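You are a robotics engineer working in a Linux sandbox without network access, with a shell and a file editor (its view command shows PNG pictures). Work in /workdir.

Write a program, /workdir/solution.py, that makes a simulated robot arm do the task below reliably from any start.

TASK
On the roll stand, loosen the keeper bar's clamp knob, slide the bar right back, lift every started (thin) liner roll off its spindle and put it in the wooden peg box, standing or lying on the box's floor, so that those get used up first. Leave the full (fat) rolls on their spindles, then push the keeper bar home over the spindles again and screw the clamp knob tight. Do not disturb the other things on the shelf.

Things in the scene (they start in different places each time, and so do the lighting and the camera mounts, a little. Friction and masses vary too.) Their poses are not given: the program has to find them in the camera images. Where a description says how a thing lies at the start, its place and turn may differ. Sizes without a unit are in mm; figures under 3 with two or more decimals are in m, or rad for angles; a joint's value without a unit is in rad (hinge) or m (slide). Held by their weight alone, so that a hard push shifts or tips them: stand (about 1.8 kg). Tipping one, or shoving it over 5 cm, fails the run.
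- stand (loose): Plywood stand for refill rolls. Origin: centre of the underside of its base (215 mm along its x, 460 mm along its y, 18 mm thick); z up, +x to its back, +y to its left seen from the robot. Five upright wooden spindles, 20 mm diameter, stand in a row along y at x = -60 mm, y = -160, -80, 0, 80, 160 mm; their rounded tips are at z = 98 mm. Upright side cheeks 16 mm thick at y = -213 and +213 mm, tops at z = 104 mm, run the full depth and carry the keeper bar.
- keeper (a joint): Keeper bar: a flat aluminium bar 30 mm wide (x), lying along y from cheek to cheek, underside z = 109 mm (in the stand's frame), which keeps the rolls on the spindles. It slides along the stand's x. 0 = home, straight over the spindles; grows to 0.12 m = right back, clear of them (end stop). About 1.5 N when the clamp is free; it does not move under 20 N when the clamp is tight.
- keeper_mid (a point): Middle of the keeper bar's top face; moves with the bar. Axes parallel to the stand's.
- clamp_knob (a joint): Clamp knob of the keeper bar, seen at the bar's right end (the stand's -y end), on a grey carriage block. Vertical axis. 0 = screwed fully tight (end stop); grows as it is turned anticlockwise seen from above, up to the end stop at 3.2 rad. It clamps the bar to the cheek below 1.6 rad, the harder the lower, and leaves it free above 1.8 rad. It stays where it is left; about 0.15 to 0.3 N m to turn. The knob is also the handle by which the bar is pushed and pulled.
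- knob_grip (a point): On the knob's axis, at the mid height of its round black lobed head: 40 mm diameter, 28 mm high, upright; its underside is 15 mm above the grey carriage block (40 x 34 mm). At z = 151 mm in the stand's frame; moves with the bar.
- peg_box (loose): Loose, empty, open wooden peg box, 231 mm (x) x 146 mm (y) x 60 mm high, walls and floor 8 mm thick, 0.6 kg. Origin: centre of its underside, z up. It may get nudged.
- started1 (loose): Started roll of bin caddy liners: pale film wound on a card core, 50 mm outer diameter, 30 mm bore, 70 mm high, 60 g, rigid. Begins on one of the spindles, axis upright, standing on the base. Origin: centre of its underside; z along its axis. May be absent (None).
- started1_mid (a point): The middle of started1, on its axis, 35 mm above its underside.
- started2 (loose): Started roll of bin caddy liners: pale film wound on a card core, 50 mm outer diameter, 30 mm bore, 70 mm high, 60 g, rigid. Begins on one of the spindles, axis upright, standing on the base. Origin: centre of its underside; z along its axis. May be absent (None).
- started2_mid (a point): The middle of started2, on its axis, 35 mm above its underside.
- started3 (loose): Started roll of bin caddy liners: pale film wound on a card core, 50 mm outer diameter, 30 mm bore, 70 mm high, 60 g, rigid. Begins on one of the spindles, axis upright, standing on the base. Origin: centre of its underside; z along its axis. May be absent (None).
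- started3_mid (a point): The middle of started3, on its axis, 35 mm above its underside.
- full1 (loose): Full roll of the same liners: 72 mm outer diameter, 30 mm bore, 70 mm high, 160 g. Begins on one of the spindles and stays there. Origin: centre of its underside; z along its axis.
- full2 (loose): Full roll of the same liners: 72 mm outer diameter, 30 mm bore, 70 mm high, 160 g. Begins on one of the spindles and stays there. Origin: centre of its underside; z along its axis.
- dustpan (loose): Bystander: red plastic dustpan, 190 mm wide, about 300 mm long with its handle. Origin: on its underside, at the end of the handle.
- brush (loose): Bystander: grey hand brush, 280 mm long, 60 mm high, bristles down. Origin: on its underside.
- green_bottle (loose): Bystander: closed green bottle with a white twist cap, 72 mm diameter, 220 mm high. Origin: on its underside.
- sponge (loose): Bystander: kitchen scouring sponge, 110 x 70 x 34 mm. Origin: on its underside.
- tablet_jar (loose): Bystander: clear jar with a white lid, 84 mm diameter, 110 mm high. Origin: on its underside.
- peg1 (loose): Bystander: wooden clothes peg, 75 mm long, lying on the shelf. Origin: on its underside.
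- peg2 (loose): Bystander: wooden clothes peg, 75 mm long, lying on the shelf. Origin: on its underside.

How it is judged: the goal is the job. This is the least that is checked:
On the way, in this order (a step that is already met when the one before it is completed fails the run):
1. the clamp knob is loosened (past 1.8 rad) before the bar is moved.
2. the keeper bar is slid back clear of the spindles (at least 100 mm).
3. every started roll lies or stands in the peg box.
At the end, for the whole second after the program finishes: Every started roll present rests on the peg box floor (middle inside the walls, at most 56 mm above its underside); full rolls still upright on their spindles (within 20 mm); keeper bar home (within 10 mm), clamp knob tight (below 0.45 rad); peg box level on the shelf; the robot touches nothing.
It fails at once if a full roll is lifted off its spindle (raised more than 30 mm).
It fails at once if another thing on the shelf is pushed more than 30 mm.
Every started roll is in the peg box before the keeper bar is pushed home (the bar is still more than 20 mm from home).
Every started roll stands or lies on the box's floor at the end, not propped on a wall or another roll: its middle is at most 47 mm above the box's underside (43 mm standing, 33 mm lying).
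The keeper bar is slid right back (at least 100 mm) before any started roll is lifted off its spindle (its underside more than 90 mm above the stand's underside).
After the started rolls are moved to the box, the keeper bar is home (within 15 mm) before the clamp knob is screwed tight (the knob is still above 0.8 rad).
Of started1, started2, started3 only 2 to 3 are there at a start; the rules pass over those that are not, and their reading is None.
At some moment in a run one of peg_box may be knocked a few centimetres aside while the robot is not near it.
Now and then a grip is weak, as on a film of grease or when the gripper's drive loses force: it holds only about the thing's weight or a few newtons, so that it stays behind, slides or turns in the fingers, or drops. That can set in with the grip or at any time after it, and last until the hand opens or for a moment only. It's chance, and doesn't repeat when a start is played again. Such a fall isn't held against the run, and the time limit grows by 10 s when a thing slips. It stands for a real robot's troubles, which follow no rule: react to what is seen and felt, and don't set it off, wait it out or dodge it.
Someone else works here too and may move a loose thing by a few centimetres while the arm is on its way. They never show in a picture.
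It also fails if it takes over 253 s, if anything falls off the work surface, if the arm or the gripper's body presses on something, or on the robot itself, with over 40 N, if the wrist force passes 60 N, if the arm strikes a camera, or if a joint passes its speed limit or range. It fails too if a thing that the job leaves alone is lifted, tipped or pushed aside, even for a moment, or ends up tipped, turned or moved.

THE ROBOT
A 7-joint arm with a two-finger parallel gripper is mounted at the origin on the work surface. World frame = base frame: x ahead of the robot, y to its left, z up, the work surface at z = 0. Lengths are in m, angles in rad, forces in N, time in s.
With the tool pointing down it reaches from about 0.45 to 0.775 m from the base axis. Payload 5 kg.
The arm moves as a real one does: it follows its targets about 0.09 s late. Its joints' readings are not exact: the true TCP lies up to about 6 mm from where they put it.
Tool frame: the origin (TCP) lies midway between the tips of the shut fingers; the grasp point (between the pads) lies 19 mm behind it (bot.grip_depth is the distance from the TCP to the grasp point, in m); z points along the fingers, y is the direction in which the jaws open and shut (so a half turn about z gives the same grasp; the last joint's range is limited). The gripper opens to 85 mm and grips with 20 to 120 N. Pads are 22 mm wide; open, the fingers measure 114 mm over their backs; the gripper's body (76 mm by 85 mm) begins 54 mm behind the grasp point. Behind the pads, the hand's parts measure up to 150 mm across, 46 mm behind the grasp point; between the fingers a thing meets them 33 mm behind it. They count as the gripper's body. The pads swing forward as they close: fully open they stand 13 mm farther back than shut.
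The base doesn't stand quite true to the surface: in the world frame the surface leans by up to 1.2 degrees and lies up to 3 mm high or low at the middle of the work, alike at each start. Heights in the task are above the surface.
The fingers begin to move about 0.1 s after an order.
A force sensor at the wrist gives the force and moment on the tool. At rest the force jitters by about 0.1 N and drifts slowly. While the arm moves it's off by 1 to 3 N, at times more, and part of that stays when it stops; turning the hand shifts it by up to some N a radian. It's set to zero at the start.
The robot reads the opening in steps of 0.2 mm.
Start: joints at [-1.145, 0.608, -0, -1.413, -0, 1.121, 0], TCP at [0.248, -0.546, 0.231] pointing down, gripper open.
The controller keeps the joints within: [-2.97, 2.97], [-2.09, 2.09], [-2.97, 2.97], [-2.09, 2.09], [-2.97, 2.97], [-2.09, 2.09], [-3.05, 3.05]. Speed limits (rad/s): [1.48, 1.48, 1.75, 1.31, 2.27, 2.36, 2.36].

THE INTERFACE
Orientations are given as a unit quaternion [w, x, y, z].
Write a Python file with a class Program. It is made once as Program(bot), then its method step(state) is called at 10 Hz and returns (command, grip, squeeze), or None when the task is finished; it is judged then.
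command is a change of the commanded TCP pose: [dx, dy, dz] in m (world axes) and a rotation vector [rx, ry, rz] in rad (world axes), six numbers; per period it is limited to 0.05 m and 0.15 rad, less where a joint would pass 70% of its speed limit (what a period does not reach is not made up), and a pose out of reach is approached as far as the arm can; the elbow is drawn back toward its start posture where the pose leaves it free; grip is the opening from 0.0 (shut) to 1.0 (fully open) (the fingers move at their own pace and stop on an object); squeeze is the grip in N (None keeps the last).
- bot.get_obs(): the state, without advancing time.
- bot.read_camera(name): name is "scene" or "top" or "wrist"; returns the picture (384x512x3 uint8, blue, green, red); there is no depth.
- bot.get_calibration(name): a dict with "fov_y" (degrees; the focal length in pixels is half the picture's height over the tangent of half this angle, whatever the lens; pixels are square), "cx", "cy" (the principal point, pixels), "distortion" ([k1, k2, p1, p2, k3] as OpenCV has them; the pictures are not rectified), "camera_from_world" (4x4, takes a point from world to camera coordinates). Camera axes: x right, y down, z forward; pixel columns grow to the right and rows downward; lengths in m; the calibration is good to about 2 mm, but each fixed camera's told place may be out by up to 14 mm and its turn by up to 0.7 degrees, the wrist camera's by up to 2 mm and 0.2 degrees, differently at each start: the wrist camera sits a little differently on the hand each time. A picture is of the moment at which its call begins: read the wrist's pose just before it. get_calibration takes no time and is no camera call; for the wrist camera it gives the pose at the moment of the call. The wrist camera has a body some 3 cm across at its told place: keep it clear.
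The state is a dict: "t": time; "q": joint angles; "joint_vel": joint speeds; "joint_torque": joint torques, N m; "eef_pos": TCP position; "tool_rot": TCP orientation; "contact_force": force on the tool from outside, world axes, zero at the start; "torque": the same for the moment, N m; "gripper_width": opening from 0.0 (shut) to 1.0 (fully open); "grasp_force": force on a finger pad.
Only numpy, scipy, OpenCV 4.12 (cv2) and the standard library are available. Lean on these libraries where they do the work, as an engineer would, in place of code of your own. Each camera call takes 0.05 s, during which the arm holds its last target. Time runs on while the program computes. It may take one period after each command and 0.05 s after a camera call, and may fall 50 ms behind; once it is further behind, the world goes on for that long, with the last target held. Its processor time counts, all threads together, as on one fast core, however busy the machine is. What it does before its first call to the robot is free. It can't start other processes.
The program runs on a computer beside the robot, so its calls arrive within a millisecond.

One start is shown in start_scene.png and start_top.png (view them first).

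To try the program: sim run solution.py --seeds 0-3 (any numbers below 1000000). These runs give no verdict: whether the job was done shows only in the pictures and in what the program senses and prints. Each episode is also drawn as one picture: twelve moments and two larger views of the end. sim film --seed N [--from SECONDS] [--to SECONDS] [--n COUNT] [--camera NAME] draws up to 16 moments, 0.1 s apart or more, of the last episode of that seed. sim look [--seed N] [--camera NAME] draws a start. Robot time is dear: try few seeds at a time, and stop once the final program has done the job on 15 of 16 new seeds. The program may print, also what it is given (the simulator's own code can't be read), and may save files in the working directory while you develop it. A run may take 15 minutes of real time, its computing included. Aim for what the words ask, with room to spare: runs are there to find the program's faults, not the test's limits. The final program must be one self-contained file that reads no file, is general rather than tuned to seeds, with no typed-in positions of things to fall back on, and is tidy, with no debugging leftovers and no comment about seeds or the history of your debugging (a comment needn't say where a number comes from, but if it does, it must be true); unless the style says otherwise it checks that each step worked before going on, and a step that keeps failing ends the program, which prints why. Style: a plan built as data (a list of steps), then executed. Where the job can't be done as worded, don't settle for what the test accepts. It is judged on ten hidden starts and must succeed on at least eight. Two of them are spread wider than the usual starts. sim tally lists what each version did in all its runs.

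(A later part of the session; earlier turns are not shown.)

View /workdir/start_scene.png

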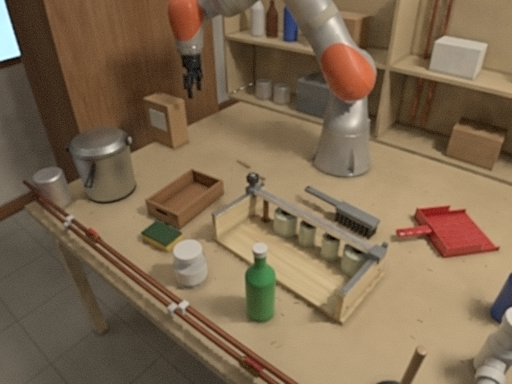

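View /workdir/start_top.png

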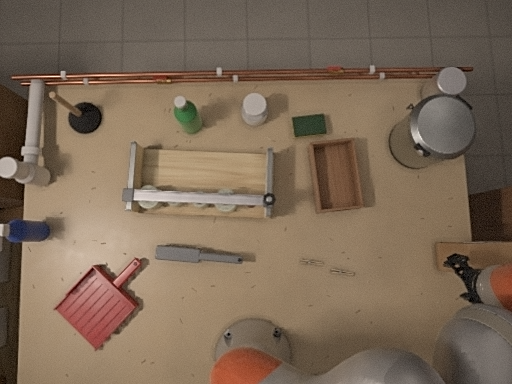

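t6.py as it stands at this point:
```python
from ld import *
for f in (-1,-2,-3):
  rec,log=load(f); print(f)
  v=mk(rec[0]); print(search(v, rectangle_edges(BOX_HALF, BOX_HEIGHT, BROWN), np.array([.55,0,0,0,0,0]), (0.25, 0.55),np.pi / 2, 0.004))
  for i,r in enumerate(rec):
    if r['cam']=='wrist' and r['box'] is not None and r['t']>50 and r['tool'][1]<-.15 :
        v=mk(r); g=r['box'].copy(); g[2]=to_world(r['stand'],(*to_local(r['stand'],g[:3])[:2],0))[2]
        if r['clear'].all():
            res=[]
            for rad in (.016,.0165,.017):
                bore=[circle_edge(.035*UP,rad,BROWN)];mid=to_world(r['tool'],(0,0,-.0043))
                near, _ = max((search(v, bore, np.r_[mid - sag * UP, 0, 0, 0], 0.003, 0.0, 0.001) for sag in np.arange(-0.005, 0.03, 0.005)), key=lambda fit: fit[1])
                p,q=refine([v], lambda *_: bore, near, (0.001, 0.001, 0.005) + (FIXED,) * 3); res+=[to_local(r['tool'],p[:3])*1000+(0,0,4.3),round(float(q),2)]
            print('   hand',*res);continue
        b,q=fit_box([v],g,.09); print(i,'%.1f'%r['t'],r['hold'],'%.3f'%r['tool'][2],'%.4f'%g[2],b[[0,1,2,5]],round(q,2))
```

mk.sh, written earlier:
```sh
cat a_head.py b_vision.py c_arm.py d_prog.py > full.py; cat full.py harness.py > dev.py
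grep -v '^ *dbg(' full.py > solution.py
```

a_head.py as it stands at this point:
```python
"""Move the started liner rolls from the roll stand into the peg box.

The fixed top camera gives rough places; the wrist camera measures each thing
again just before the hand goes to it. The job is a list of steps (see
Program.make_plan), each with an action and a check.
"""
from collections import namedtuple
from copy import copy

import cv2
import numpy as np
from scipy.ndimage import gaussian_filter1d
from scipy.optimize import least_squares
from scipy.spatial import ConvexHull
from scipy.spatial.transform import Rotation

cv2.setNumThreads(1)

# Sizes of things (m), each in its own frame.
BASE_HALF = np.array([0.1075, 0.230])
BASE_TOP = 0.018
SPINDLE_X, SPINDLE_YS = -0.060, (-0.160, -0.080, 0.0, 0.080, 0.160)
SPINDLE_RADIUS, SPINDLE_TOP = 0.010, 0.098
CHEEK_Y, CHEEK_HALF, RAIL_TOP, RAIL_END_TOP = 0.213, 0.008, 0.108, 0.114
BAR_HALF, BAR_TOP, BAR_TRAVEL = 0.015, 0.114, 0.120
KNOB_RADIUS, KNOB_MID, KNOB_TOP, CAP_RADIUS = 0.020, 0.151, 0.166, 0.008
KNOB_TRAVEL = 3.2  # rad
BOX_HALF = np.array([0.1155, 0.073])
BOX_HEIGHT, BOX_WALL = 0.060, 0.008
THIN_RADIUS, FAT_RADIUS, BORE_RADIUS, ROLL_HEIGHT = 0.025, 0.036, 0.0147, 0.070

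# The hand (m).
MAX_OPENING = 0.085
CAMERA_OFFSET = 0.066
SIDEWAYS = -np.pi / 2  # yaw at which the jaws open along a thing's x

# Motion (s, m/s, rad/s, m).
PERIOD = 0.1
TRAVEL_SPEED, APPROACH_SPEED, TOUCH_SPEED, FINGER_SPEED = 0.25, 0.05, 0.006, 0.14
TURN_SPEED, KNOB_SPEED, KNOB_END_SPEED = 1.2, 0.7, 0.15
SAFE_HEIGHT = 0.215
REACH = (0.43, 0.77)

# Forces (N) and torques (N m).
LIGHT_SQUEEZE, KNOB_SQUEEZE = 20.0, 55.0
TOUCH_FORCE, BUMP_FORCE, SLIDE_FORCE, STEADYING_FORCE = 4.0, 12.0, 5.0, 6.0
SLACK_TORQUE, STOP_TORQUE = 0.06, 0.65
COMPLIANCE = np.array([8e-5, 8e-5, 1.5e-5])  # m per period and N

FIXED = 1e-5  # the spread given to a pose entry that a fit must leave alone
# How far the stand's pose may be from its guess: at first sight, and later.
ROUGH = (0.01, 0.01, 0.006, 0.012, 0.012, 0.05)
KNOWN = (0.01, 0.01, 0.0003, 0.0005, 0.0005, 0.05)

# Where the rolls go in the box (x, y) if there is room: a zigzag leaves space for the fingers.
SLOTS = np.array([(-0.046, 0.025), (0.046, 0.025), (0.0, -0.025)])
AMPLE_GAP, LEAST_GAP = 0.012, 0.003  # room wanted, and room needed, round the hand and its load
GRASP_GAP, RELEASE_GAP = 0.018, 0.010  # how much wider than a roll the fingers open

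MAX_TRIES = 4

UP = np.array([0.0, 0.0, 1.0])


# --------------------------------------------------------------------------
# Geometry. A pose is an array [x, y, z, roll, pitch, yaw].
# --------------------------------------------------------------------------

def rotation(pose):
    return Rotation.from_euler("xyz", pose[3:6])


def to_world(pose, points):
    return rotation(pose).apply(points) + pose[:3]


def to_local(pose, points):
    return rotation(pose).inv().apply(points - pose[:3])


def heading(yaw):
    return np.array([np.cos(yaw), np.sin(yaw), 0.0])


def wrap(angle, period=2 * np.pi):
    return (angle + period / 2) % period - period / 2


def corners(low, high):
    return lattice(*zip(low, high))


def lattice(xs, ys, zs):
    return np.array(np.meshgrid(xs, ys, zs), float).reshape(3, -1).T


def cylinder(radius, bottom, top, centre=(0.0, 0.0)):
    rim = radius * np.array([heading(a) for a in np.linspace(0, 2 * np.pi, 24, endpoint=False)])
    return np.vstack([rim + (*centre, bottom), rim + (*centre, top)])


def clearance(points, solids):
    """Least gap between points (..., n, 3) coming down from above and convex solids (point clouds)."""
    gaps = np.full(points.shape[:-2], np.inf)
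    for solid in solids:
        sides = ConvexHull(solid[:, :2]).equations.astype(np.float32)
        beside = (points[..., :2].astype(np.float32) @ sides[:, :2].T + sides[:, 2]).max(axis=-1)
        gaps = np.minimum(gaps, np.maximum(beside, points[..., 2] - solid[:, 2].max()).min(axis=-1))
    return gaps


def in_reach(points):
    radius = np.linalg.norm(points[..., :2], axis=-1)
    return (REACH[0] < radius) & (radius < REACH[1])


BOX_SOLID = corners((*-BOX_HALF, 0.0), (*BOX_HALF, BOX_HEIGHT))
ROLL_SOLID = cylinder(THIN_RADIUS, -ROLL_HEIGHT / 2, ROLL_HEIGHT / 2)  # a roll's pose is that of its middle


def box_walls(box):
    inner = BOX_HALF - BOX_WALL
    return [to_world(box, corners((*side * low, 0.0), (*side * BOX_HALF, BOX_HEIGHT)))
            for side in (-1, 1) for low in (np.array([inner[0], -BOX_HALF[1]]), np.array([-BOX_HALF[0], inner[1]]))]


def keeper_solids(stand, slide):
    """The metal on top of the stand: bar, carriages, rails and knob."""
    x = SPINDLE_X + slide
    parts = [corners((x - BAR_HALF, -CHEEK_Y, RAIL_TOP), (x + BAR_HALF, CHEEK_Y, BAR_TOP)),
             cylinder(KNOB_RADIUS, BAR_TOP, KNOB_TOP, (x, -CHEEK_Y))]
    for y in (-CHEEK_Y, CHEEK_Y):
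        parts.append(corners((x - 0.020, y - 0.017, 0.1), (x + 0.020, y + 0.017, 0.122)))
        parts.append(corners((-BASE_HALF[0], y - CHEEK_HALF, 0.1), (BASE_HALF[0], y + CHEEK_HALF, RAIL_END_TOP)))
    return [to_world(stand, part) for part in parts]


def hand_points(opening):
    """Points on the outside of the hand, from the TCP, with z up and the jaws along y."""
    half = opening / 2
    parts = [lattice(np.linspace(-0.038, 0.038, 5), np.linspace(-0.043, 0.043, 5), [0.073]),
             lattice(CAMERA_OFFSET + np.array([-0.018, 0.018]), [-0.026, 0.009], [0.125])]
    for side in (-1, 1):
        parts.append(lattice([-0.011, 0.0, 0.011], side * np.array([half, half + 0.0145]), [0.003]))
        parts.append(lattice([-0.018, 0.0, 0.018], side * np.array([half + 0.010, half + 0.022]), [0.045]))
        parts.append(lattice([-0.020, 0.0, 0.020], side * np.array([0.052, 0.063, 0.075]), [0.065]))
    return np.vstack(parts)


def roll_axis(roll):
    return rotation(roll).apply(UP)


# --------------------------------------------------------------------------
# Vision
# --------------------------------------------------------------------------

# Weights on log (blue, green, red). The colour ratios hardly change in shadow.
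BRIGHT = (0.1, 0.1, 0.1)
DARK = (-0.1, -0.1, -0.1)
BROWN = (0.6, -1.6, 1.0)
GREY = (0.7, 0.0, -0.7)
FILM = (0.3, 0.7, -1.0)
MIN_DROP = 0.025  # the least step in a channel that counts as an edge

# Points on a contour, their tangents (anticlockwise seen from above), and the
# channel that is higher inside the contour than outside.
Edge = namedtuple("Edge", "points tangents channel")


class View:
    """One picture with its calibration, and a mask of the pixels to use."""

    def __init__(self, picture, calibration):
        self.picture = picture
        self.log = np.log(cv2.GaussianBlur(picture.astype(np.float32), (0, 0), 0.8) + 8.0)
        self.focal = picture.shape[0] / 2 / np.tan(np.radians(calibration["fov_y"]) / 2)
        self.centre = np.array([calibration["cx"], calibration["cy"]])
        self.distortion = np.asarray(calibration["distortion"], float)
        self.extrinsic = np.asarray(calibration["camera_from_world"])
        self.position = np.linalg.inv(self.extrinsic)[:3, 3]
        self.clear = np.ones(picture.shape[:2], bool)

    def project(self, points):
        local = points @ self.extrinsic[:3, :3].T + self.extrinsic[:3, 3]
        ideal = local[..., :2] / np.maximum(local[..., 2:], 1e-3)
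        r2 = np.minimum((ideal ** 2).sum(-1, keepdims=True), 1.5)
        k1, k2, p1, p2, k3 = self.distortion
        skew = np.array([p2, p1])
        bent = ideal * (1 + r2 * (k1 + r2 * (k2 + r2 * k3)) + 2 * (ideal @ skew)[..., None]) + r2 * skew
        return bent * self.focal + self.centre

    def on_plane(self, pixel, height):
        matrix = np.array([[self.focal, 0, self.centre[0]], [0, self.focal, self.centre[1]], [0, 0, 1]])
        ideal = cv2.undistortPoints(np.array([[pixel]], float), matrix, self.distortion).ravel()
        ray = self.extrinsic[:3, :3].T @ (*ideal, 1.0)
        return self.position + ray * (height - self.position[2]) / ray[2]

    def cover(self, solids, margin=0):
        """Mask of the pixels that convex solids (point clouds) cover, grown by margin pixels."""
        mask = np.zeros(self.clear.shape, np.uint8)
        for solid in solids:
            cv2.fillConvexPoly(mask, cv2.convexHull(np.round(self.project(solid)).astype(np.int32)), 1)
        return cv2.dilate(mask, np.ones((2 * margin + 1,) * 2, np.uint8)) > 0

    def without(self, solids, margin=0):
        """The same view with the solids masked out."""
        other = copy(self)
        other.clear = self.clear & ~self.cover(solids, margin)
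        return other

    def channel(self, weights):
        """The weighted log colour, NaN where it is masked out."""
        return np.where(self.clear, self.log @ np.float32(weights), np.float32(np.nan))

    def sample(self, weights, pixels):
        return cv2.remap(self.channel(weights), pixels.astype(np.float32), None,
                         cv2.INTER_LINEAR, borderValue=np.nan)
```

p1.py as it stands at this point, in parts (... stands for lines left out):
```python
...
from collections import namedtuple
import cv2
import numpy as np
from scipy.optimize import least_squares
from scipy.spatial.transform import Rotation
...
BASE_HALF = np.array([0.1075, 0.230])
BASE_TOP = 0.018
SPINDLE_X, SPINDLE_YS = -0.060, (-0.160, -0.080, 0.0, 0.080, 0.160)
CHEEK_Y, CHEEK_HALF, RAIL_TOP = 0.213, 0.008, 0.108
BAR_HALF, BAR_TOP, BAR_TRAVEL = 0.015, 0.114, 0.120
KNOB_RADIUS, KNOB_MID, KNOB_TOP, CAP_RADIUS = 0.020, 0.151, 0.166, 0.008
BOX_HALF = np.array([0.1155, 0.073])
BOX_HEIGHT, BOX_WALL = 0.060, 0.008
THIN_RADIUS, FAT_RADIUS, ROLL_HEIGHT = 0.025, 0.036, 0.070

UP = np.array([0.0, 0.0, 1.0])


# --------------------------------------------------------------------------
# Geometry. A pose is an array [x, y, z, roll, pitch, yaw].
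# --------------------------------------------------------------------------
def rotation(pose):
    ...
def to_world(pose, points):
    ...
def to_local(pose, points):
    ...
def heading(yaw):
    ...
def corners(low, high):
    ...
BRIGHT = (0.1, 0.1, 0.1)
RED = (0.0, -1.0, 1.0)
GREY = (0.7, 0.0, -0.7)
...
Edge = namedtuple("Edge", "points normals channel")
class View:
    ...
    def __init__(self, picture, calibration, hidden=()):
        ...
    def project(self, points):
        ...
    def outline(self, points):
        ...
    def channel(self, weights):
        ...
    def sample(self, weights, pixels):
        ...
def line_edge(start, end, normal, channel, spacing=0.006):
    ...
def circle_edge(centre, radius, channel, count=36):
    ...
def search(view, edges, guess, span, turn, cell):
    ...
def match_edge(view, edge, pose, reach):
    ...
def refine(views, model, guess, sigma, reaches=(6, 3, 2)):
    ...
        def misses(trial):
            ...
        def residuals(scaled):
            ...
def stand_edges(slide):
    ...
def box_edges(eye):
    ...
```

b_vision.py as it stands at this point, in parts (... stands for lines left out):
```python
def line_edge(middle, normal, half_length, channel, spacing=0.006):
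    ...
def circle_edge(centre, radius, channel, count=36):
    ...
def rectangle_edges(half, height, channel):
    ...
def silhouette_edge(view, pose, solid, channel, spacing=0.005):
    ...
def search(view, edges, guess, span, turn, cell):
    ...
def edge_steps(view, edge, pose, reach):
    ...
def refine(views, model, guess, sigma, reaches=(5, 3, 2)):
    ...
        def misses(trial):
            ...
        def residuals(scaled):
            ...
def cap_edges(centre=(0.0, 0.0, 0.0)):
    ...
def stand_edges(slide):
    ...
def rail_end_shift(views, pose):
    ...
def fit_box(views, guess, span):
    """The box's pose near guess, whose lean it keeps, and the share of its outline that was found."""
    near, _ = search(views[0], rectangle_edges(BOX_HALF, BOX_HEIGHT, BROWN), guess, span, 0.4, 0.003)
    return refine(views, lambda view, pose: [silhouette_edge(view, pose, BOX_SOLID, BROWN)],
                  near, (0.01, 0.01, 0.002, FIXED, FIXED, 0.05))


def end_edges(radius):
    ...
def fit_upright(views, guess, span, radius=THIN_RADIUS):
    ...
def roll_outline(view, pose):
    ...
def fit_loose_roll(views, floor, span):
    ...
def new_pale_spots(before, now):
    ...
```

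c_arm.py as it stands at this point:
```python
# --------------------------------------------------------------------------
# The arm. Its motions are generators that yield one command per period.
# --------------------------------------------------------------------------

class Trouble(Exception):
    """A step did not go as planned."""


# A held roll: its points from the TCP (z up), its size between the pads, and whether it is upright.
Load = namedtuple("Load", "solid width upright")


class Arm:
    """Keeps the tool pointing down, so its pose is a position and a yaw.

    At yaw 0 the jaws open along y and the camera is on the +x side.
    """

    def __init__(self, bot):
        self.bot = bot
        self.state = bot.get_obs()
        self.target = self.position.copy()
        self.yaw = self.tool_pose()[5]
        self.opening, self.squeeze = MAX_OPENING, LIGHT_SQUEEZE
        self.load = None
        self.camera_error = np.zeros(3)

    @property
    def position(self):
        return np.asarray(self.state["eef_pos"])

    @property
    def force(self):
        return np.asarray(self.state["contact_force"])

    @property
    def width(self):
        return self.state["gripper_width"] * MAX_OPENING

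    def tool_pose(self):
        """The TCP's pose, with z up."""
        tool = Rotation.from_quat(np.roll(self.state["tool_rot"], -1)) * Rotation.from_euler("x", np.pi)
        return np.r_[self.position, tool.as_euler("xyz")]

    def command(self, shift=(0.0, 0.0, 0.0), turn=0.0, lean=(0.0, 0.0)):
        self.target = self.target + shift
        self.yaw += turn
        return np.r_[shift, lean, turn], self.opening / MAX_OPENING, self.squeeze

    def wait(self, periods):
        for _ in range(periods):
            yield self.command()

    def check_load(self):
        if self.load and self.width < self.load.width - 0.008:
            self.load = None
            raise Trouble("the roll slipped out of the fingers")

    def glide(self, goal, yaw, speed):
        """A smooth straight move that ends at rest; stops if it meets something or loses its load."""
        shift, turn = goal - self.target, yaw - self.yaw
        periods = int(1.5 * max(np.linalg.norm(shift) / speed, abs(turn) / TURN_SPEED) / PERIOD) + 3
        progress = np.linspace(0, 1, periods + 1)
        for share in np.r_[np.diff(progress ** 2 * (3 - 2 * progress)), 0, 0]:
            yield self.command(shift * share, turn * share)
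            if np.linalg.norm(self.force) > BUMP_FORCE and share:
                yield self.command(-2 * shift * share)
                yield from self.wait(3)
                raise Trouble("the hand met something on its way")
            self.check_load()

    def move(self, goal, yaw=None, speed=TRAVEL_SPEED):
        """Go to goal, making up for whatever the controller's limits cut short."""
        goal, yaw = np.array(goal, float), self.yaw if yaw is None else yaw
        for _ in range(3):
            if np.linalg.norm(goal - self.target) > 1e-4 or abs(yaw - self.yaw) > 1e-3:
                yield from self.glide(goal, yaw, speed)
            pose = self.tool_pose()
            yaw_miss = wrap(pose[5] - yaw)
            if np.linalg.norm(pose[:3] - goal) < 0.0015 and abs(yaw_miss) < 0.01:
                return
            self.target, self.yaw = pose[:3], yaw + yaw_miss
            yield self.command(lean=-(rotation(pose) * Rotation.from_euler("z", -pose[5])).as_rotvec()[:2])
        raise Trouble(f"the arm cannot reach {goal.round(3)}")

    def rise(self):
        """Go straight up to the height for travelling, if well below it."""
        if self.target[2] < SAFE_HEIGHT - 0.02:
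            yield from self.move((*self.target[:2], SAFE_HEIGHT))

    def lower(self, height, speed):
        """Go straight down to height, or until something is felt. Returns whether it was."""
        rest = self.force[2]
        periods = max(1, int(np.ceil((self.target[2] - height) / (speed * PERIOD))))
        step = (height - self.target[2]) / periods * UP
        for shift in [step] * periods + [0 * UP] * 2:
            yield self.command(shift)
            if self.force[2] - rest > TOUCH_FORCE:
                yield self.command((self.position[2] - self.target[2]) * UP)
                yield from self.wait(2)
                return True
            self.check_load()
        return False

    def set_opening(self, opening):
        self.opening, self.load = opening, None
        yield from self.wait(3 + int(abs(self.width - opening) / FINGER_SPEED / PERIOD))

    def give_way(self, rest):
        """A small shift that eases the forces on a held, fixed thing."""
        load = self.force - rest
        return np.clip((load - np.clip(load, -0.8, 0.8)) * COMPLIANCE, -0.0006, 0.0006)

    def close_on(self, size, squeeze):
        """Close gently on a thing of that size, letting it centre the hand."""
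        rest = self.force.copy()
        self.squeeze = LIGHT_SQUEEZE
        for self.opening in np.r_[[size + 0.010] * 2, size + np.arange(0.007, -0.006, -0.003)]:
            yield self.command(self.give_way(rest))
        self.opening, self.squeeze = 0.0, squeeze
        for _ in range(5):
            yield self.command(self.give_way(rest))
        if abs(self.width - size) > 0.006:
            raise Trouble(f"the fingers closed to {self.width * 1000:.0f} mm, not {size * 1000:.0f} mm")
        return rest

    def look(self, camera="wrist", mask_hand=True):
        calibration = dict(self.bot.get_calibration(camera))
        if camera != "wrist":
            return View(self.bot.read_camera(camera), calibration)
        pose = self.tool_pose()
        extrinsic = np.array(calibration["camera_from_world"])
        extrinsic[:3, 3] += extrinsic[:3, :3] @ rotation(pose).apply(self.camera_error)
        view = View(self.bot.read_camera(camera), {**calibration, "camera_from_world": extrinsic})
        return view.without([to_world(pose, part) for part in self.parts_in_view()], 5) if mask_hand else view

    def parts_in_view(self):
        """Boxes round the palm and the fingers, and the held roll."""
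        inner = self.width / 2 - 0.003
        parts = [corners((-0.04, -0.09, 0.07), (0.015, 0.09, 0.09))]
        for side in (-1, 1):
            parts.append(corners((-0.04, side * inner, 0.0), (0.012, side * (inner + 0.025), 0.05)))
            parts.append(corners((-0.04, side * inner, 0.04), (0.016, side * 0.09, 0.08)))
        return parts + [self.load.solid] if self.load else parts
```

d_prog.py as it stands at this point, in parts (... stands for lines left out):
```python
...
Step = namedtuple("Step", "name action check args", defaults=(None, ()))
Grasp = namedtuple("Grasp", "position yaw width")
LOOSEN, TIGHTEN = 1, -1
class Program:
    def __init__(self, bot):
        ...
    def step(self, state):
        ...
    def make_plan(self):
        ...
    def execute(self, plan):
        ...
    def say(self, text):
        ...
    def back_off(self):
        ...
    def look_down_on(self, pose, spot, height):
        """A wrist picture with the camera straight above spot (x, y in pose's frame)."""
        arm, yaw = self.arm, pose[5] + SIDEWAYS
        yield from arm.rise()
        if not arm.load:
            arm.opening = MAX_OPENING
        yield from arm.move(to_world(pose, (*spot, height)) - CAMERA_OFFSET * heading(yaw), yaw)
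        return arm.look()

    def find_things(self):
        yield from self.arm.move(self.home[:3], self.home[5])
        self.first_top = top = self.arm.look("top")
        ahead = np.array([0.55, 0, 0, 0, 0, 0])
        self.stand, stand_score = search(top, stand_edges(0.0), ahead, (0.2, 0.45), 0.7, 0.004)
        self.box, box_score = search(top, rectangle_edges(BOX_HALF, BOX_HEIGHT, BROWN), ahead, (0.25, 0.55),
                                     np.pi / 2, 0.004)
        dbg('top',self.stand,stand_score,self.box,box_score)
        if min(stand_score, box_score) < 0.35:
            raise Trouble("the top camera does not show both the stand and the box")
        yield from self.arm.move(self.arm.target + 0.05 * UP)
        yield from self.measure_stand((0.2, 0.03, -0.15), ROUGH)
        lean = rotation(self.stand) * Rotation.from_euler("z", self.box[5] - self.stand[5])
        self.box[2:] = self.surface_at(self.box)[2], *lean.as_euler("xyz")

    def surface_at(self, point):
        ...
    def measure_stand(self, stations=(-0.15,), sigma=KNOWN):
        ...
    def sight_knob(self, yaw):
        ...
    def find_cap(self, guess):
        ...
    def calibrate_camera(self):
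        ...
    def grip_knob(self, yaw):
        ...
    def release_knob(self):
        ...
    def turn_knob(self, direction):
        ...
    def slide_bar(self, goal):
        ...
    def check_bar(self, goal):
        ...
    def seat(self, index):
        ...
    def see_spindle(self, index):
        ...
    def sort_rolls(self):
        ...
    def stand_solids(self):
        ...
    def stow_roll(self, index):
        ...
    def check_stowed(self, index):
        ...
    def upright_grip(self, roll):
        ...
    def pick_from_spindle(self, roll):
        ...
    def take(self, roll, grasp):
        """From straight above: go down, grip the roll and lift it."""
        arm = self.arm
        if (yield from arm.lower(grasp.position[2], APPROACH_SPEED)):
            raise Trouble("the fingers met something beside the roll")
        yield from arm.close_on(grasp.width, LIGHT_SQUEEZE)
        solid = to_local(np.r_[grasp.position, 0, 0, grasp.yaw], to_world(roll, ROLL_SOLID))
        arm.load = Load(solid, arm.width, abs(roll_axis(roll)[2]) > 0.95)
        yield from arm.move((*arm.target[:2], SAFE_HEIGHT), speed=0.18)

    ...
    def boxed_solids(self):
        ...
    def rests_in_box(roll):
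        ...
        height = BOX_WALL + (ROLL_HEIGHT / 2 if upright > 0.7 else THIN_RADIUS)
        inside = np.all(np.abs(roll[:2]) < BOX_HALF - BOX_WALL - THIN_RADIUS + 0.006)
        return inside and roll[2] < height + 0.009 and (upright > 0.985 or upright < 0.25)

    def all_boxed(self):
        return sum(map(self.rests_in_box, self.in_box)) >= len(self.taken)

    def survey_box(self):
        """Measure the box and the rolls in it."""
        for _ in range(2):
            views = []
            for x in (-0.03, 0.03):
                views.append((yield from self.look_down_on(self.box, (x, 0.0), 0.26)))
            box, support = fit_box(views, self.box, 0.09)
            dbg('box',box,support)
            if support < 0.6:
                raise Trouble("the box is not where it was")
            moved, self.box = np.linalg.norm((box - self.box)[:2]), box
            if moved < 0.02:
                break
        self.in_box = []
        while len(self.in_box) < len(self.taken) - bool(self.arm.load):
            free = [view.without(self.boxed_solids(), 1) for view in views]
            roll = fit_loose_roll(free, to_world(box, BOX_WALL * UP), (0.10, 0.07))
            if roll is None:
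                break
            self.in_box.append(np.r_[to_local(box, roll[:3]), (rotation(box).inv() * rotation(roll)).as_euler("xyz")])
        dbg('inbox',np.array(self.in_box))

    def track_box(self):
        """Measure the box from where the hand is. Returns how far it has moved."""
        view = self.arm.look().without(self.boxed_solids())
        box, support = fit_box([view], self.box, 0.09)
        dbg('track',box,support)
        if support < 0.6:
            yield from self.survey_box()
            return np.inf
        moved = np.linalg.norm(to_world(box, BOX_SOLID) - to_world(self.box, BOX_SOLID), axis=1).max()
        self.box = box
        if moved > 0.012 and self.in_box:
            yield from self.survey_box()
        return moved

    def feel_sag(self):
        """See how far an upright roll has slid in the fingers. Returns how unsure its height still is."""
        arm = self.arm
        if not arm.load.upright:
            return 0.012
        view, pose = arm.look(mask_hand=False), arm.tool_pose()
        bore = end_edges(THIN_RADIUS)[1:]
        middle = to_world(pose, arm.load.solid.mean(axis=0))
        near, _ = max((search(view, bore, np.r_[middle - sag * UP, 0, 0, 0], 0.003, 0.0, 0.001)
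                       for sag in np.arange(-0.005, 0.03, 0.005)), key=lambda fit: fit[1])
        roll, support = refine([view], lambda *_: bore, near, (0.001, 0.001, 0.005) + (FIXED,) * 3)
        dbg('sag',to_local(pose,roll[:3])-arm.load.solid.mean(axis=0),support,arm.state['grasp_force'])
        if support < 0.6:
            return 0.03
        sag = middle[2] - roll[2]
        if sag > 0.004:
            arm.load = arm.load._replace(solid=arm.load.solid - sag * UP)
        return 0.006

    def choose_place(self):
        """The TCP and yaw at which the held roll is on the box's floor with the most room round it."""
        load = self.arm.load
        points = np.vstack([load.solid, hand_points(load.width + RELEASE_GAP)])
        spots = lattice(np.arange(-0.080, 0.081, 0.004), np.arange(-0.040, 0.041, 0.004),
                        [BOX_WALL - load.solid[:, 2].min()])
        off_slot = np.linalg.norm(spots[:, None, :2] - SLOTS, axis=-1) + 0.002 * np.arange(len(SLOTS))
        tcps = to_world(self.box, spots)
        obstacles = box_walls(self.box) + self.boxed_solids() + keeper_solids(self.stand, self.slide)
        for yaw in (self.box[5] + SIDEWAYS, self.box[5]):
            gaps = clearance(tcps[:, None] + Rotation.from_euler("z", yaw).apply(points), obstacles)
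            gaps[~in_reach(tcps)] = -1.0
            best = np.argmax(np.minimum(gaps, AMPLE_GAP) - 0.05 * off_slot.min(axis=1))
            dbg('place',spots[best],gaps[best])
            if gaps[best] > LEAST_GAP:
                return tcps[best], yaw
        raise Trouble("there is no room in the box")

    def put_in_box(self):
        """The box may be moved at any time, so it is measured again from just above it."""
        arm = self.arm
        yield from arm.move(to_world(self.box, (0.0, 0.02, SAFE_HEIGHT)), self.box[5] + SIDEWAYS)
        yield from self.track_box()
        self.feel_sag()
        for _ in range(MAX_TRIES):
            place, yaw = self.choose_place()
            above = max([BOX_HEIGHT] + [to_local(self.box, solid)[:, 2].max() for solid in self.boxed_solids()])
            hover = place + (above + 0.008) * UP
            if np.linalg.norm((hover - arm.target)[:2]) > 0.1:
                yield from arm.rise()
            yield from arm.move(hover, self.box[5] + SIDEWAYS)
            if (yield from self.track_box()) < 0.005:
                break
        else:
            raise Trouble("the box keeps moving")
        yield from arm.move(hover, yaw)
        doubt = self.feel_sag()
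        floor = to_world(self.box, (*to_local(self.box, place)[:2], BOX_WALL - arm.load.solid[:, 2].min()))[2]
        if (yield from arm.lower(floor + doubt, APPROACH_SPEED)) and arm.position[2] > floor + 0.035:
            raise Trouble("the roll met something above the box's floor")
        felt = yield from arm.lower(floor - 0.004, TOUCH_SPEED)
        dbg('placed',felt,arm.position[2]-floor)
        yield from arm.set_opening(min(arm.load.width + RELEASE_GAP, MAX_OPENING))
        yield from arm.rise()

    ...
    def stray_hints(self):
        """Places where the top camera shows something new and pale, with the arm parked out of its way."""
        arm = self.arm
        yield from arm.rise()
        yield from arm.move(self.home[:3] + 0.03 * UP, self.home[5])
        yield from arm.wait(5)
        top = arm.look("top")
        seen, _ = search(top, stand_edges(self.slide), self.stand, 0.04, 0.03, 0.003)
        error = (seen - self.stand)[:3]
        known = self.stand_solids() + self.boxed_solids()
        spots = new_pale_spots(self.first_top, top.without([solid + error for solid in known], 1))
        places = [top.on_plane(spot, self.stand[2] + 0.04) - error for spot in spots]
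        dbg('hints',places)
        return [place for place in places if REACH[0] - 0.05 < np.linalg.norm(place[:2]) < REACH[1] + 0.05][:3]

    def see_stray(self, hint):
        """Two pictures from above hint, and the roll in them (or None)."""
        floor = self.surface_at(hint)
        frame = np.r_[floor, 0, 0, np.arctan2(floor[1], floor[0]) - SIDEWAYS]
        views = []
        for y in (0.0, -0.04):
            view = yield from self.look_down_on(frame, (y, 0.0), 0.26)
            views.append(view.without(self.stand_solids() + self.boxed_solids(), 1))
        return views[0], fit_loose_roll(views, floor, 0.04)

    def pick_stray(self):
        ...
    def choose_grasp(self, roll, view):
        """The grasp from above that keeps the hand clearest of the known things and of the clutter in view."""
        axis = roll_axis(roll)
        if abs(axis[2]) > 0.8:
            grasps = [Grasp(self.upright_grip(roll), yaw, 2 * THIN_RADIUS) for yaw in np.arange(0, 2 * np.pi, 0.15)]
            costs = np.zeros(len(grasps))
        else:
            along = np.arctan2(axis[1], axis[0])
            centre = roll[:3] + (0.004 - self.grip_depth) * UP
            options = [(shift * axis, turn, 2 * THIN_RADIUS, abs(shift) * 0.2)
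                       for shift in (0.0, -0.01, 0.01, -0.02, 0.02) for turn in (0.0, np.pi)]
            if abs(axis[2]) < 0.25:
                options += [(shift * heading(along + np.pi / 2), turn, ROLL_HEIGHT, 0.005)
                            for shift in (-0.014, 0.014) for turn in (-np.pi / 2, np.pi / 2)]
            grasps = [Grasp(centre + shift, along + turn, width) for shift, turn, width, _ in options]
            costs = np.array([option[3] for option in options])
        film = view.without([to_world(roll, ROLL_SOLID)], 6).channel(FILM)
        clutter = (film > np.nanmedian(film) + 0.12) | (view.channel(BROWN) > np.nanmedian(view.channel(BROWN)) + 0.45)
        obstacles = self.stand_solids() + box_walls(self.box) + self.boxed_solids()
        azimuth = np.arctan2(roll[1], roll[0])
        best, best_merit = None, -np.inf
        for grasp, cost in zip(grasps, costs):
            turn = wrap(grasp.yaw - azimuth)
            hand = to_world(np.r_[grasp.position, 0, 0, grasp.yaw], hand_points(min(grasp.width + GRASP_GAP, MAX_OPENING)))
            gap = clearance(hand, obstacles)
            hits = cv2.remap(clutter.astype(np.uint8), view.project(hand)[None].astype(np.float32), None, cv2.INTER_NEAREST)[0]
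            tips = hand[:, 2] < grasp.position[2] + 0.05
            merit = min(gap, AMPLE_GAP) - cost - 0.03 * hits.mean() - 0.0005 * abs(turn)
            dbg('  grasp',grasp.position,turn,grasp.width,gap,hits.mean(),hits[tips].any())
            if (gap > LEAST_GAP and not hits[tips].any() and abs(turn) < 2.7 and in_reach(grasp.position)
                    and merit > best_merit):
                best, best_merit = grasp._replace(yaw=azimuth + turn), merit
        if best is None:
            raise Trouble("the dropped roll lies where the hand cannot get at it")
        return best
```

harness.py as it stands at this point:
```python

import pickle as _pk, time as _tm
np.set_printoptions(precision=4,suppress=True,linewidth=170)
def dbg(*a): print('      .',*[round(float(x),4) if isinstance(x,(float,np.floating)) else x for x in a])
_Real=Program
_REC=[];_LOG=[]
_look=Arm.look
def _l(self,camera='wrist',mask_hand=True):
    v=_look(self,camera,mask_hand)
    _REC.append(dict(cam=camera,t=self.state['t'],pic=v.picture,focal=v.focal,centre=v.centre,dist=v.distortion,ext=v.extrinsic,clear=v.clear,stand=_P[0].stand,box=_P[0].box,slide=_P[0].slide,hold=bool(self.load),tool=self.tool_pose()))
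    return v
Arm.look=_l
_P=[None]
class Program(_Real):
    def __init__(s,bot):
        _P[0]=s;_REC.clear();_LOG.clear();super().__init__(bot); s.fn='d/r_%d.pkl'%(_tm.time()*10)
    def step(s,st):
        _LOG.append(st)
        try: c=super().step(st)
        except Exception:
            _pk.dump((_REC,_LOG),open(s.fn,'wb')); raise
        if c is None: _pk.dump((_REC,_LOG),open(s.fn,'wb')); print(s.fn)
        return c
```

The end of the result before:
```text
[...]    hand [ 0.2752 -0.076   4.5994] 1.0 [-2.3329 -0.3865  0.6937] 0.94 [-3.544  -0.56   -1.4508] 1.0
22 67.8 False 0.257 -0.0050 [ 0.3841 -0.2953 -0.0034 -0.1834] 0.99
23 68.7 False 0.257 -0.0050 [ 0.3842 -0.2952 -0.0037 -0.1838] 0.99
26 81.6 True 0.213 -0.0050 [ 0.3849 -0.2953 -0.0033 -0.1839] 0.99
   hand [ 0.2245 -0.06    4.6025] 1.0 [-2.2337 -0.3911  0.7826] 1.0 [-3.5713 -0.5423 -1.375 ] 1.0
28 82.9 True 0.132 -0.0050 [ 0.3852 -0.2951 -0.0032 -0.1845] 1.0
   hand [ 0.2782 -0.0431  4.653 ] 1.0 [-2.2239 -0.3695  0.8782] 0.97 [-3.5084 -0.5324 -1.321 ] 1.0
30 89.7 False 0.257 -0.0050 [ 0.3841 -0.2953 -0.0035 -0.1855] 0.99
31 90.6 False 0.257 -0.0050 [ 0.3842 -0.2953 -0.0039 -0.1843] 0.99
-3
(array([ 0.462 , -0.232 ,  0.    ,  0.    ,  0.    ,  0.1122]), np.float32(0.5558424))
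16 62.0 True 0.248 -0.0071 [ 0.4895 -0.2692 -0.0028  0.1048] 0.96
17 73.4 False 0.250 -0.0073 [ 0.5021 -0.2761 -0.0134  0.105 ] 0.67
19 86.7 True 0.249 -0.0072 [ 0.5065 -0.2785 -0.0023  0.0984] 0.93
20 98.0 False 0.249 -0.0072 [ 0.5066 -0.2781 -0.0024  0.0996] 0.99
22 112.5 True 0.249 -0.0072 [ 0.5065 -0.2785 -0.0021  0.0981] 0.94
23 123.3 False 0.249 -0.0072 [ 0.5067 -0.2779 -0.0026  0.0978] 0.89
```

```bash
cd /workdir; python3 - <<'E'
import re
def sub(f,*prs):
    s=open(f).read()
    for a,b in zip(prs[::2],prs[1::2]):
        assert a in s,(f,a)
        s=s.replace(a,b)
    open(f,'w').write(s)
open('ed.py','w').write('''def sub(f,*prs):
    s=open(f).read()
    for a,b in zip(prs[::2],prs[1::2]):
        assert a in s,(f,a)
        s=s.replace(a,b)
    open(f,'w').write(s)
''')
sub('a_head.py',"REACH = (0.43, 0.77)","REACH = (0.42, 0.77)","THIN_RADIUS, FAT_RADIUS, BORE_RADIUS, ROLL_HEIGHT = 0.025, 0.036, 0.0147, 0.070","THIN_RADIUS, FAT_RADIUS, ROLL_HEIGHT = 0.025, 0.036, 0.070\nBORE_RADIUS, CORE_RADIUS = 0.0147, 0.0163")
sub('b_vision.py',"near, (0.01, 0.01, 0.002, FIXED, FIXED, 0.05))","near, (0.01, 0.01, 0.001, FIXED, FIXED, 0.05), (12, 6, 3, 2))")
sub('c_arm.py','''and whether it is upright.
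Load = namedtuple("Load", "solid width upright")''','''and how high
# in the hand the camera last saw it (None unless it is upright).
Load = namedtuple("Load", "solid width seen")''',
'''    def parts_in_view(self):''','''    def see_load(self):
        """How high above the TCP the camera sees the top of a held upright roll, or None."""
        view, pose = self.look(mask_hand=False), self.tool_pose()
        core = [circle_edge((0.0, 0.0, 0.0), CORE_RADIUS, BROWN)]
        near, _ = max((search(view, core, pose + (0, 0, height, 0, 0, 0), 0.004, 0.0, 0.001)
                       for height in np.arange(0.0, 0.041, 0.005)), key=lambda fit: fit[1])
        top, support = refine([view], lambda *_: core, near, (0.002, 0.002, 0.005) + (FIXED,) * 3)
        dbg('held',to_local(pose,top[:3]),support,self.state['grasp_force'])
        return top[2] - pose[2] if support > 0.6 else None

    def parts_in_view(self):''')
s=open('d_prog.py').read()
a=s.index("    def feel_sag"); b=s.index("    def choose_place")
s=s[:a]+'''    def note_sag(self):
        """Allow for the roll having slid in the fingers. Returns how unsure its height still is."""
        arm, load = self.arm, self.arm.load
        seen = None if load.seen is None else arm.see_load()
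        if seen is None:
            return 0.025
        arm.load = load._replace(solid=load.solid + (seen - load.seen) * UP, seen=seen)
        return 0.006 + 0.3 * abs(seen - load.seen)

'''+s[b:]
open('d_prog.py','w').write(s)
sub('d_prog.py',"feel_sag","note_sag",
"arm.load = Load(solid, arm.width, abs(roll_axis(roll)[2]) > 0.95)","arm.load = Load(solid, arm.width, arm.see_load() if abs(roll_axis(roll)[2]) > 0.95 else None)",
'''        yield from arm.move(to_world(pose, (*spot, height)) - CAMERA_OFFSET * heading(yaw), yaw)
''','''        yield from arm.move(within_reach(to_world(pose, (*spot, height)) - CAMERA_OFFSET * heading(yaw)), yaw)
''',
"arm.move(to_world(self.box, (0.0, 0.02, SAFE_HEIGHT)), ","arm.move(within_reach(to_world(self.box, (0.0, 0.02, SAFE_HEIGHT))), ",
"fit_box(views, self.box, 0.09)","self.fit_box(views)","fit_box([view], self.box, 0.09)","self.fit_box([view])",
'''    def survey_box(self):''','''    def fit_box(self, views):
        return fit_box(views, np.r_[self.surface_at(self.box), self.box[3:]], 0.09)

    def survey_box(self):''',
'''        self.box[2:] = self.surface_at(self.box)[2], *lean.as_euler("xyz")''','''        self.box = np.r_[self.surface_at(self.box), lean.as_euler("xyz")]''',
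'''        yield from arm.move(self.home[:3] + 0.03 * UP, self.home[5])''','''        yield from arm.move(self.home[:3], self.home[5])''',
'''        return [place for place in places if REACH[0] - 0.05 < np.linalg.norm(place[:2]) < REACH[1] + 0.05][:3]''',
'''        return [place for place in places if np.linalg.norm(place - within_reach(place)) < 0.03
                and np.linalg.norm((place - self.home[:3])[:2]) > 0.2][:3]''',
'''np.arctan2(floor[1], floor[0]) - SIDEWAYS]''','''np.arctan2(floor[1], floor[0])]''',
'''        for y in (0.0, -0.04):
            view = yield from self.look_down_on(frame, (y, 0.0), 0.26)''','''        for y in (0.0, -0.07):
            view = yield from self.look_down_on(frame, (0.0, y), 0.25)''',
"            dbg('  grasp',grasp.position,turn,grasp.width,gap,hits.mean(),hits[tips].any())\n","            if abs(axis[2])<.8: dbg('  grasp',grasp.position,turn,grasp.width,gap,hits.mean(),hits[tips].any())\n")
sub('a_head.py','''def in_reach(points):''','''def within_reach(point):
    """The point, moved along its radius into the arm's reach."""
    radius = np.linalg.norm(point[:2])
    return np.r_[point[:2] * np.clip(radius, *REACH) / radius, point[2]]


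def in_reach(points):''')
sub('harness.py',"        if c is None:","""        if s.arm.load and getattr(s,'t0',None) is None: s.t0=st['t']
        if not s.arm.load: s.t0=None
        if c is not None and DROPS and s.t0 is not None and s.taken and DROPS[0](s,st):
            DROPS.pop(0); s.until=st['t']+.25; print('   FORCED DROP',st['t'],st['eef_pos'],to_local(s.stand,st['eef_pos']))
        if c is not None and st['t']<getattr(s,'until',-1): c=(c[0],min(1,st['gripper_width']+.05),c[2])
        if c is None:""","_P=[None]","""_P=[None]
def sy(y): return lambda s,st: st['eef_pos'][2]>.19 and to_local(s.stand,st['eef_pos'])[1]<y
def after(t): return lambda s,st: st['t']-s.t0>t
def never(s,st): return False
DROPS=[]""")
E
sed -i "s/grep -v '^ \*dbg('/grep -v 'dbg('/" mk.sh; sh mk.sh; python3 t6.py | grep -v hand | tail -32;  (cat dev.py; echo "DROPS=[sy(-.27),after(5.0)]") > devd.py; sim run devd.py --seeds 4
```

```text
23 70.4 False 0.246 -0.0081 [ 0.4079 -0.2796 -0.0059  0.2569] 0.99
25 77.3 False 0.239 -0.0081 [ 0.4083 -0.2794 -0.0059  0.2568] 0.99
26 78.2 False 0.240 -0.0081 [ 0.408  -0.2795 -0.0058  0.2556] 0.99
28 84.1 False 0.252 -0.0081 [ 0.408  -0.2794 -0.0074  0.2581] 0.98
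29 84.9 False 0.252 -0.0081 [ 0.4084 -0.279  -0.0074  0.2588] 0.99
30 87.6 False 0.084 -0.0081 [ 0.4081 -0.2805 -0.0057  0.2552] 1.0
31 93.4 True 0.193 -0.0081 [ 0.41   -0.28   -0.0079  0.2565] 0.77
33 94.6 True 0.090 -0.0082 [ 0.4071 -0.2812 -0.0082  0.2555] 1.0
35 101.6 False 0.234 -0.0083 [ 0.4083 -0.2797 -0.0057  0.257 ] 1.0
36 102.5 False 0.235 -0.0083 [ 0.408  -0.2798 -0.0055  0.2567] 0.99
38 109.3 False 0.236 -0.0082 [ 0.4084 -0.2794 -0.0059  0.2567] 0.98
39 110.2 False 0.237 -0.0082 [ 0.4081 -0.2795 -0.0057  0.2551] 0.98
41 120.2 False 0.238 -0.0081 [ 0.4084 -0.2795 -0.0059  0.2582] 0.99
42 121.0 False 0.238 -0.0081 [ 0.4081 -0.2795 -0.0057  0.2578] 0.99
-2
(array([ 0.43  , -0.3   ,  0.    ,  0.    ,  0.    , -0.1683]), np.float32(0.5724223))
18 60.2 True 0.210 -0.0048 [ 0.3847 -0.2952 -0.0041 -0.1844] 0.99
20 61.5 True 0.112 -0.0050 [ 0.3842 -0.2955 -0.005  -0.1867] 0.95
22 67.8 False 0.257 -0.0050 [ 0.3841 -0.2953 -0.0039 -0.1836] 0.99
23 68.7 False 0.257 -0.0050 [ 0.3842 -0.2952 -0.004  -0.1839] 0.99
26 81.6 True 0.213 -0.0050 [ 0.3849 -0.2953 -0.0038 -0.1839] 0.99
28 82.9 True 0.132 -0.0050 [ 0.3852 -0.2951 -0.0035 -0.1839] 1.0
30 89.7 False 0.257 -0.0050 [ 0.3842 -0.2953 -0.0039 -0.1851] 0.99
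31 90.6 False 0.257 -0.0050 [ 0.3842 -0.2953 -0.0041 -0.1846] 0.99
-3
(array([ 0.462 , -0.232 ,  0.    ,  0.    ,  0.    ,  0.1122]), np.float32(0.5558424))
16 62.0 True 0.248 -0.0071 [ 0.4896 -0.2774 -0.0055  0.0989] 0.72
17 73.4 False 0.250 -0.0073 [ 0.5065 -0.2785 -0.0037  0.0986] 0.89
19 86.7 True 0.249 -0.0072 [ 0.5065 -0.2788 -0.004   0.0982] 0.87
20 98.0 False 0.249 -0.0072 [ 0.5066 -0.2782 -0.0038  0.0995] 0.9
22 112.5 True 0.249 -0.0072 [ 0.5065 -0.2788 -0.0039  0.0972] 0.9
23 123.3 False 0.249 -0.0072 [ 0.5066 -0.278  -0.0039  0.0972] 0.89
seed 4: ran (152.02 s, 2.92 s of it while the program computed)
  peaks (forces smoothed over 0.04 s; joint_speed as a share of its limit): {'wrist_N': 26.03, 'joint_speed': 0.58}
  printed:
          . top [ 0.626   0.144   0.      0.      0.     -0.1273] 0.6724 [ 0.398  -0.268   0.      0.      0.      0.2244] 0.607
          . stand [ 0.6335  0.1467  0.0001  0.0155 -0.006  -0.0976] 0.8612 -0.0015
     11.2 s  done: find the stand and the box
          . cap [ 0.5506 -0.0651  0.1624] [ 0.0002 -0.0033  0.    ] 1.0
          . cap [ 0.5514 -0.0601  0.1624] [0.001  0.0017 0.    ] 1.0
          . camerr [-0.0025  0.0001  0.    ]
     20.2 s  done: calibrate the wrist camera on the knob
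          . cap [ 0.551  -0.0627  0.1624] [ 0.0006 -0.0009  0.    ] 1.0
          . cap [ 0.5512 -0.0623  0.1624] [0.0001 0.0004 0.    ] 1.0
          . turned 3.18
     31.2 s  done: loosen the knob
          . cap [ 0.5514 -0.0626  0.1624] [ 0.0011 -0.0009 -0.    ] 1.0
          . cap [ 0.5514 -0.0628  0.1624] [-0.     -0.0001 -0.    ] 1.0
          . slid 0.002 1
          . stand [ 0.6323  0.1449  0.0001  0.0155 -0.006  -0.0932] 0.7857 0.121
     44.4 s  done: slide the bar back
          . spindle 4 0.025 [0.94, 0.41] [-0.0006 -0.0004 -0.0003]
          . spindle 3 0.036 [0.33, 0.96] [ 0.0006 -0.0005  0.0001]
          . spindle 2 0.036 [0.33, 0.96] [-0.001  -0.0006 -0.0004]
          . spindle 1 0.025 [0.96, 0.39] [ 0.0008 -0.0012 -0.0007]
          . spindle 0 0.036 [0.28, 0.3] [ 0.0029 -0.0003 -0.0007]
     50.7 s  done: tell the started rolls from the full ones
     50.7 s  done: box any started roll of spindle 1
          . spindle 1 0.025 [0.94, 0.37] [ 0.0007 -0.0012 -0.0007]
          . again [0.0009 0.0012 0.0015] 0.963
          . held [-0.0016 -0.0003  0.0316] 0.8333 20.4914
       FORCED DROP 58.7 [ 0.4656 -0.116   0.2106] [-0.1405 -0.272   0.2156]
     59.3 s  trouble: the roll slipped out of the fingers
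          . spindle 1 0.025 [0.24, 0.2] [ 0.0031 -0.0016 -0.0005]
          . box [ 0.4083 -0.2795 -0.0053  0.0128 -0.0106  0.2565] 0.9963
          .   upright [ 0.3247 -0.2662  0.0377  0.     -0.     -0.    ] 0.2963
          .   lying [ 0.3246 -0.2591  0.0282 -0.      1.7843  0.284 ] 0.4789
          .   lying [ 0.3251 -0.2767  0.054   0.      1.613  -1.3228] 0.5034
          .   lying [ 0.3526 -0.2696  0.1304 -0.      1.7622  0.2862] 0.4718
          . inbox []
          . hints [array([ 0.0416, -0.3396,  0.0401]), array([ 0.5095, -0.1008,  0.0401])]
          .   upright [ 0.5005 -0.1087  0.0303  0.      0.      0.    ] 0.1852
          .   lying [ 0.5091 -0.1074  0.0233  0.      1.5634 -0.0343] 0.8759
          .   grasp [ 0.5091 -0.1074  0.0086] 0.1737 0.05 -0.0071 0.0 False
          .   grasp [ 0.5091 -0.1074  0.0086] -2.9679 0.05 -0.0071 0.0 False
          .   grasp [ 0.4991 -0.1071  0.0085] 0.1737 0.05 -0.0071 0.0 False
          .   grasp [ 0.4991 -0.1071  0.0085] -2.9679 0.05 -0.0071 0.0 False
          .   grasp [ 0.5191 -0.1078  0.0087] 0.1737 0.05 -0.0072 0.0 False
          .   grasp [ 0.5191 -0.1078  0.0087] -2.9679 0.05 -0.0072 0.0 False
          .   grasp [ 0.4891 -0.1067  0.0085] 0.1737 0.05 -0.0043 0.0 False
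          .   grasp [ 0.4891 -0.1067  0.0085] -2.9679 0.05 -0.0043 0.0 False
          .   grasp [ 0.5291 -0.1081  0.0088] 0.1737 0.05 -0.0073 0.0 False
          .   grasp [ 0.5291 -0.1081  0.0088] -2.9679 0.05 -0.0073 0.0 False
          .   grasp [ 0.5086 -0.1214  0.0086] -1.3971 0.07 0.0135 0.0 False
          .   grasp [ 0.5086 -0.1214  0.0086] 1.7445 0.07 0.0135 0.0 False
          .   grasp [ 0.5095 -0.0934  0.0086] -1.3971 0.07 -0.0043 0.0 False
          .   grasp [ 0.5095 -0.0934  0.0086] 1.7445 0.07 -0.0043 0.0 False
          . still 0.662
          . track [ 0.4085 -0.2803 -0.0057  0.0128 -0.0106  0.2549] 0.9902
          . place [ 0.     -0.024   0.0186] 0.0228
       FORCED DROP 85.5083 [ 0.4143 -0.3036  0.0808] [-0.1749 -0.4656  0.089 ]
          . track [ 0.4123 -0.2791 -0.009   0.0128 -0.0106  0.2612] 0.5464
     86.0 s  trouble: the roll slipped out of the fingers
          . spindle 1 0.025 [0.22, 0.17] [ 0.003  -0.0019 -0.0005]
          . box [ 0.4083 -0.2794 -0.0054  0.0128 -0.0106  0.2562] 0.9868
          .   upright [ 0.4222 -0.2874  0.0373 -0.      0.      0.    ] 0.1759
          .   lying [ 0.4128 -0.2911  0.0305 -0.      1.5622  0.2392] 0.8851
          . inbox [[ 0.0018 -0.0119  0.036  -1.7069  1.5577 -1.724 ]]
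          . box [ 0.4083 -0.2795 -0.0053  0.0128 -0.0106  0.2559] 0.9934
          .   upright [ 0.4225 -0.2876  0.0373 -0.      0.      0.    ] 0.1944
          .   lying [ 0.4129 -0.2911  0.0303 -0.      1.5637  0.2357] 0.9257
          . inbox [[ 0.0019 -0.0119  0.0358 -1.8109  1.5574 -1.8311]]
     96.5 s  done: box any started roll of spindle 2
     96.5 s  done: box any started roll of spindle 3
     96.5 s  done: box any started roll of spindle 4
          . spindle 4 0.025 [0.98, 0.43] [-0.0005 -0.0004 -0.0004]
          . again [0.0007 0.0016 0.0007] 0.9259
          . held [-0.0008 -0.0002  0.0344] 0.9444 20.4712
          . track [ 0.4086 -0.2799 -0.0055  0.0128 -0.0106  0.2531] 0.9906
          . held [-0.0009 -0.0001  0.0346] 0.9722 20.9082
          . place [-0.056   0.032   0.0471] 0.0044
          . track [ 0.4152 -0.2791 -0.0079  0.0128 -0.0106  0.2539] 0.9508
          . place [-0.056   0.032   0.0471] 0.0044
          . track [ 0.4075 -0.2808 -0.0079  0.0128 -0.0106  0.2548] 1.0
          . place [-0.056   0.032   0.0471] 0.0044
          . track [ 0.4077 -0.281  -0.0079  0.0128 -0.0106  0.2548] 1.0
          . held [-0.0009 -0.0002  0.0346] 0.9722 20.9185
          . placed True -0.0015
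          . box [ 0.4082 -0.2796 -0.0053  0.0128 -0.0106  0.2566] 0.9934
          .   upright [ 0.3429 -0.2634  0.0372 -0.     -0.     -0.    ] 0.9722
          .   upright [ 0.422  -0.2876  0.0371 -0.      0.     -0.    ] 0.2685
          .   lying [ 0.4123 -0.2913  0.0307 -0.      1.6038  0.2363] 0.8143
          .   lying [ 0.4122 -0.2912  0.032  -0.      1.6035  0.2408] 0.8129
          .   lying [ 0.4133 -0.2935  0.0952  0.      1.558   0.2324] 0.6103
          . inbox [[-0.0586  0.0328  0.0427 -0.0151  0.007  -0.2567]
     [ 0.0014 -0.0119  0.0362 -2.8488  1.5256 -2.8694]]
    120.0 s  done: box any started roll of spindle 5
          . cap [ 0.6713 -0.0737  0.1631] [-0.0008  0.0016  0.    ] 1.0
          . cap [ 0.671  -0.0738  0.1631] [-0.0002 -0.0001  0.    ] 1.0
          . slid -0.0005 0
          . stand [ 0.6307  0.1449  0.0001  0.0155 -0.006  -0.0946] 0.8759 -0.001
    133.9 s  done: push the bar home
          . cap [ 0.55   -0.0626  0.1624] [0.0015 0.0012 0.    ] 1.0
          . cap [ 0.5503 -0.063   0.1624] [ 0.0003 -0.0003  0.    ] 1.0
          . turned -3.225
    149.1 s  done: tighten the knob
          . stand [ 0.6306  0.1448  0.0001  0.0156 -0.006  -0.0961] 0.8621 -0.001
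    150.5 s  done: see that the bar stayed home
    150.5 s  the job is done
    d/r_17992251841.pkl
seed 4 drawn, picture: /workdir/pics/film_6_4.png
1 run
```

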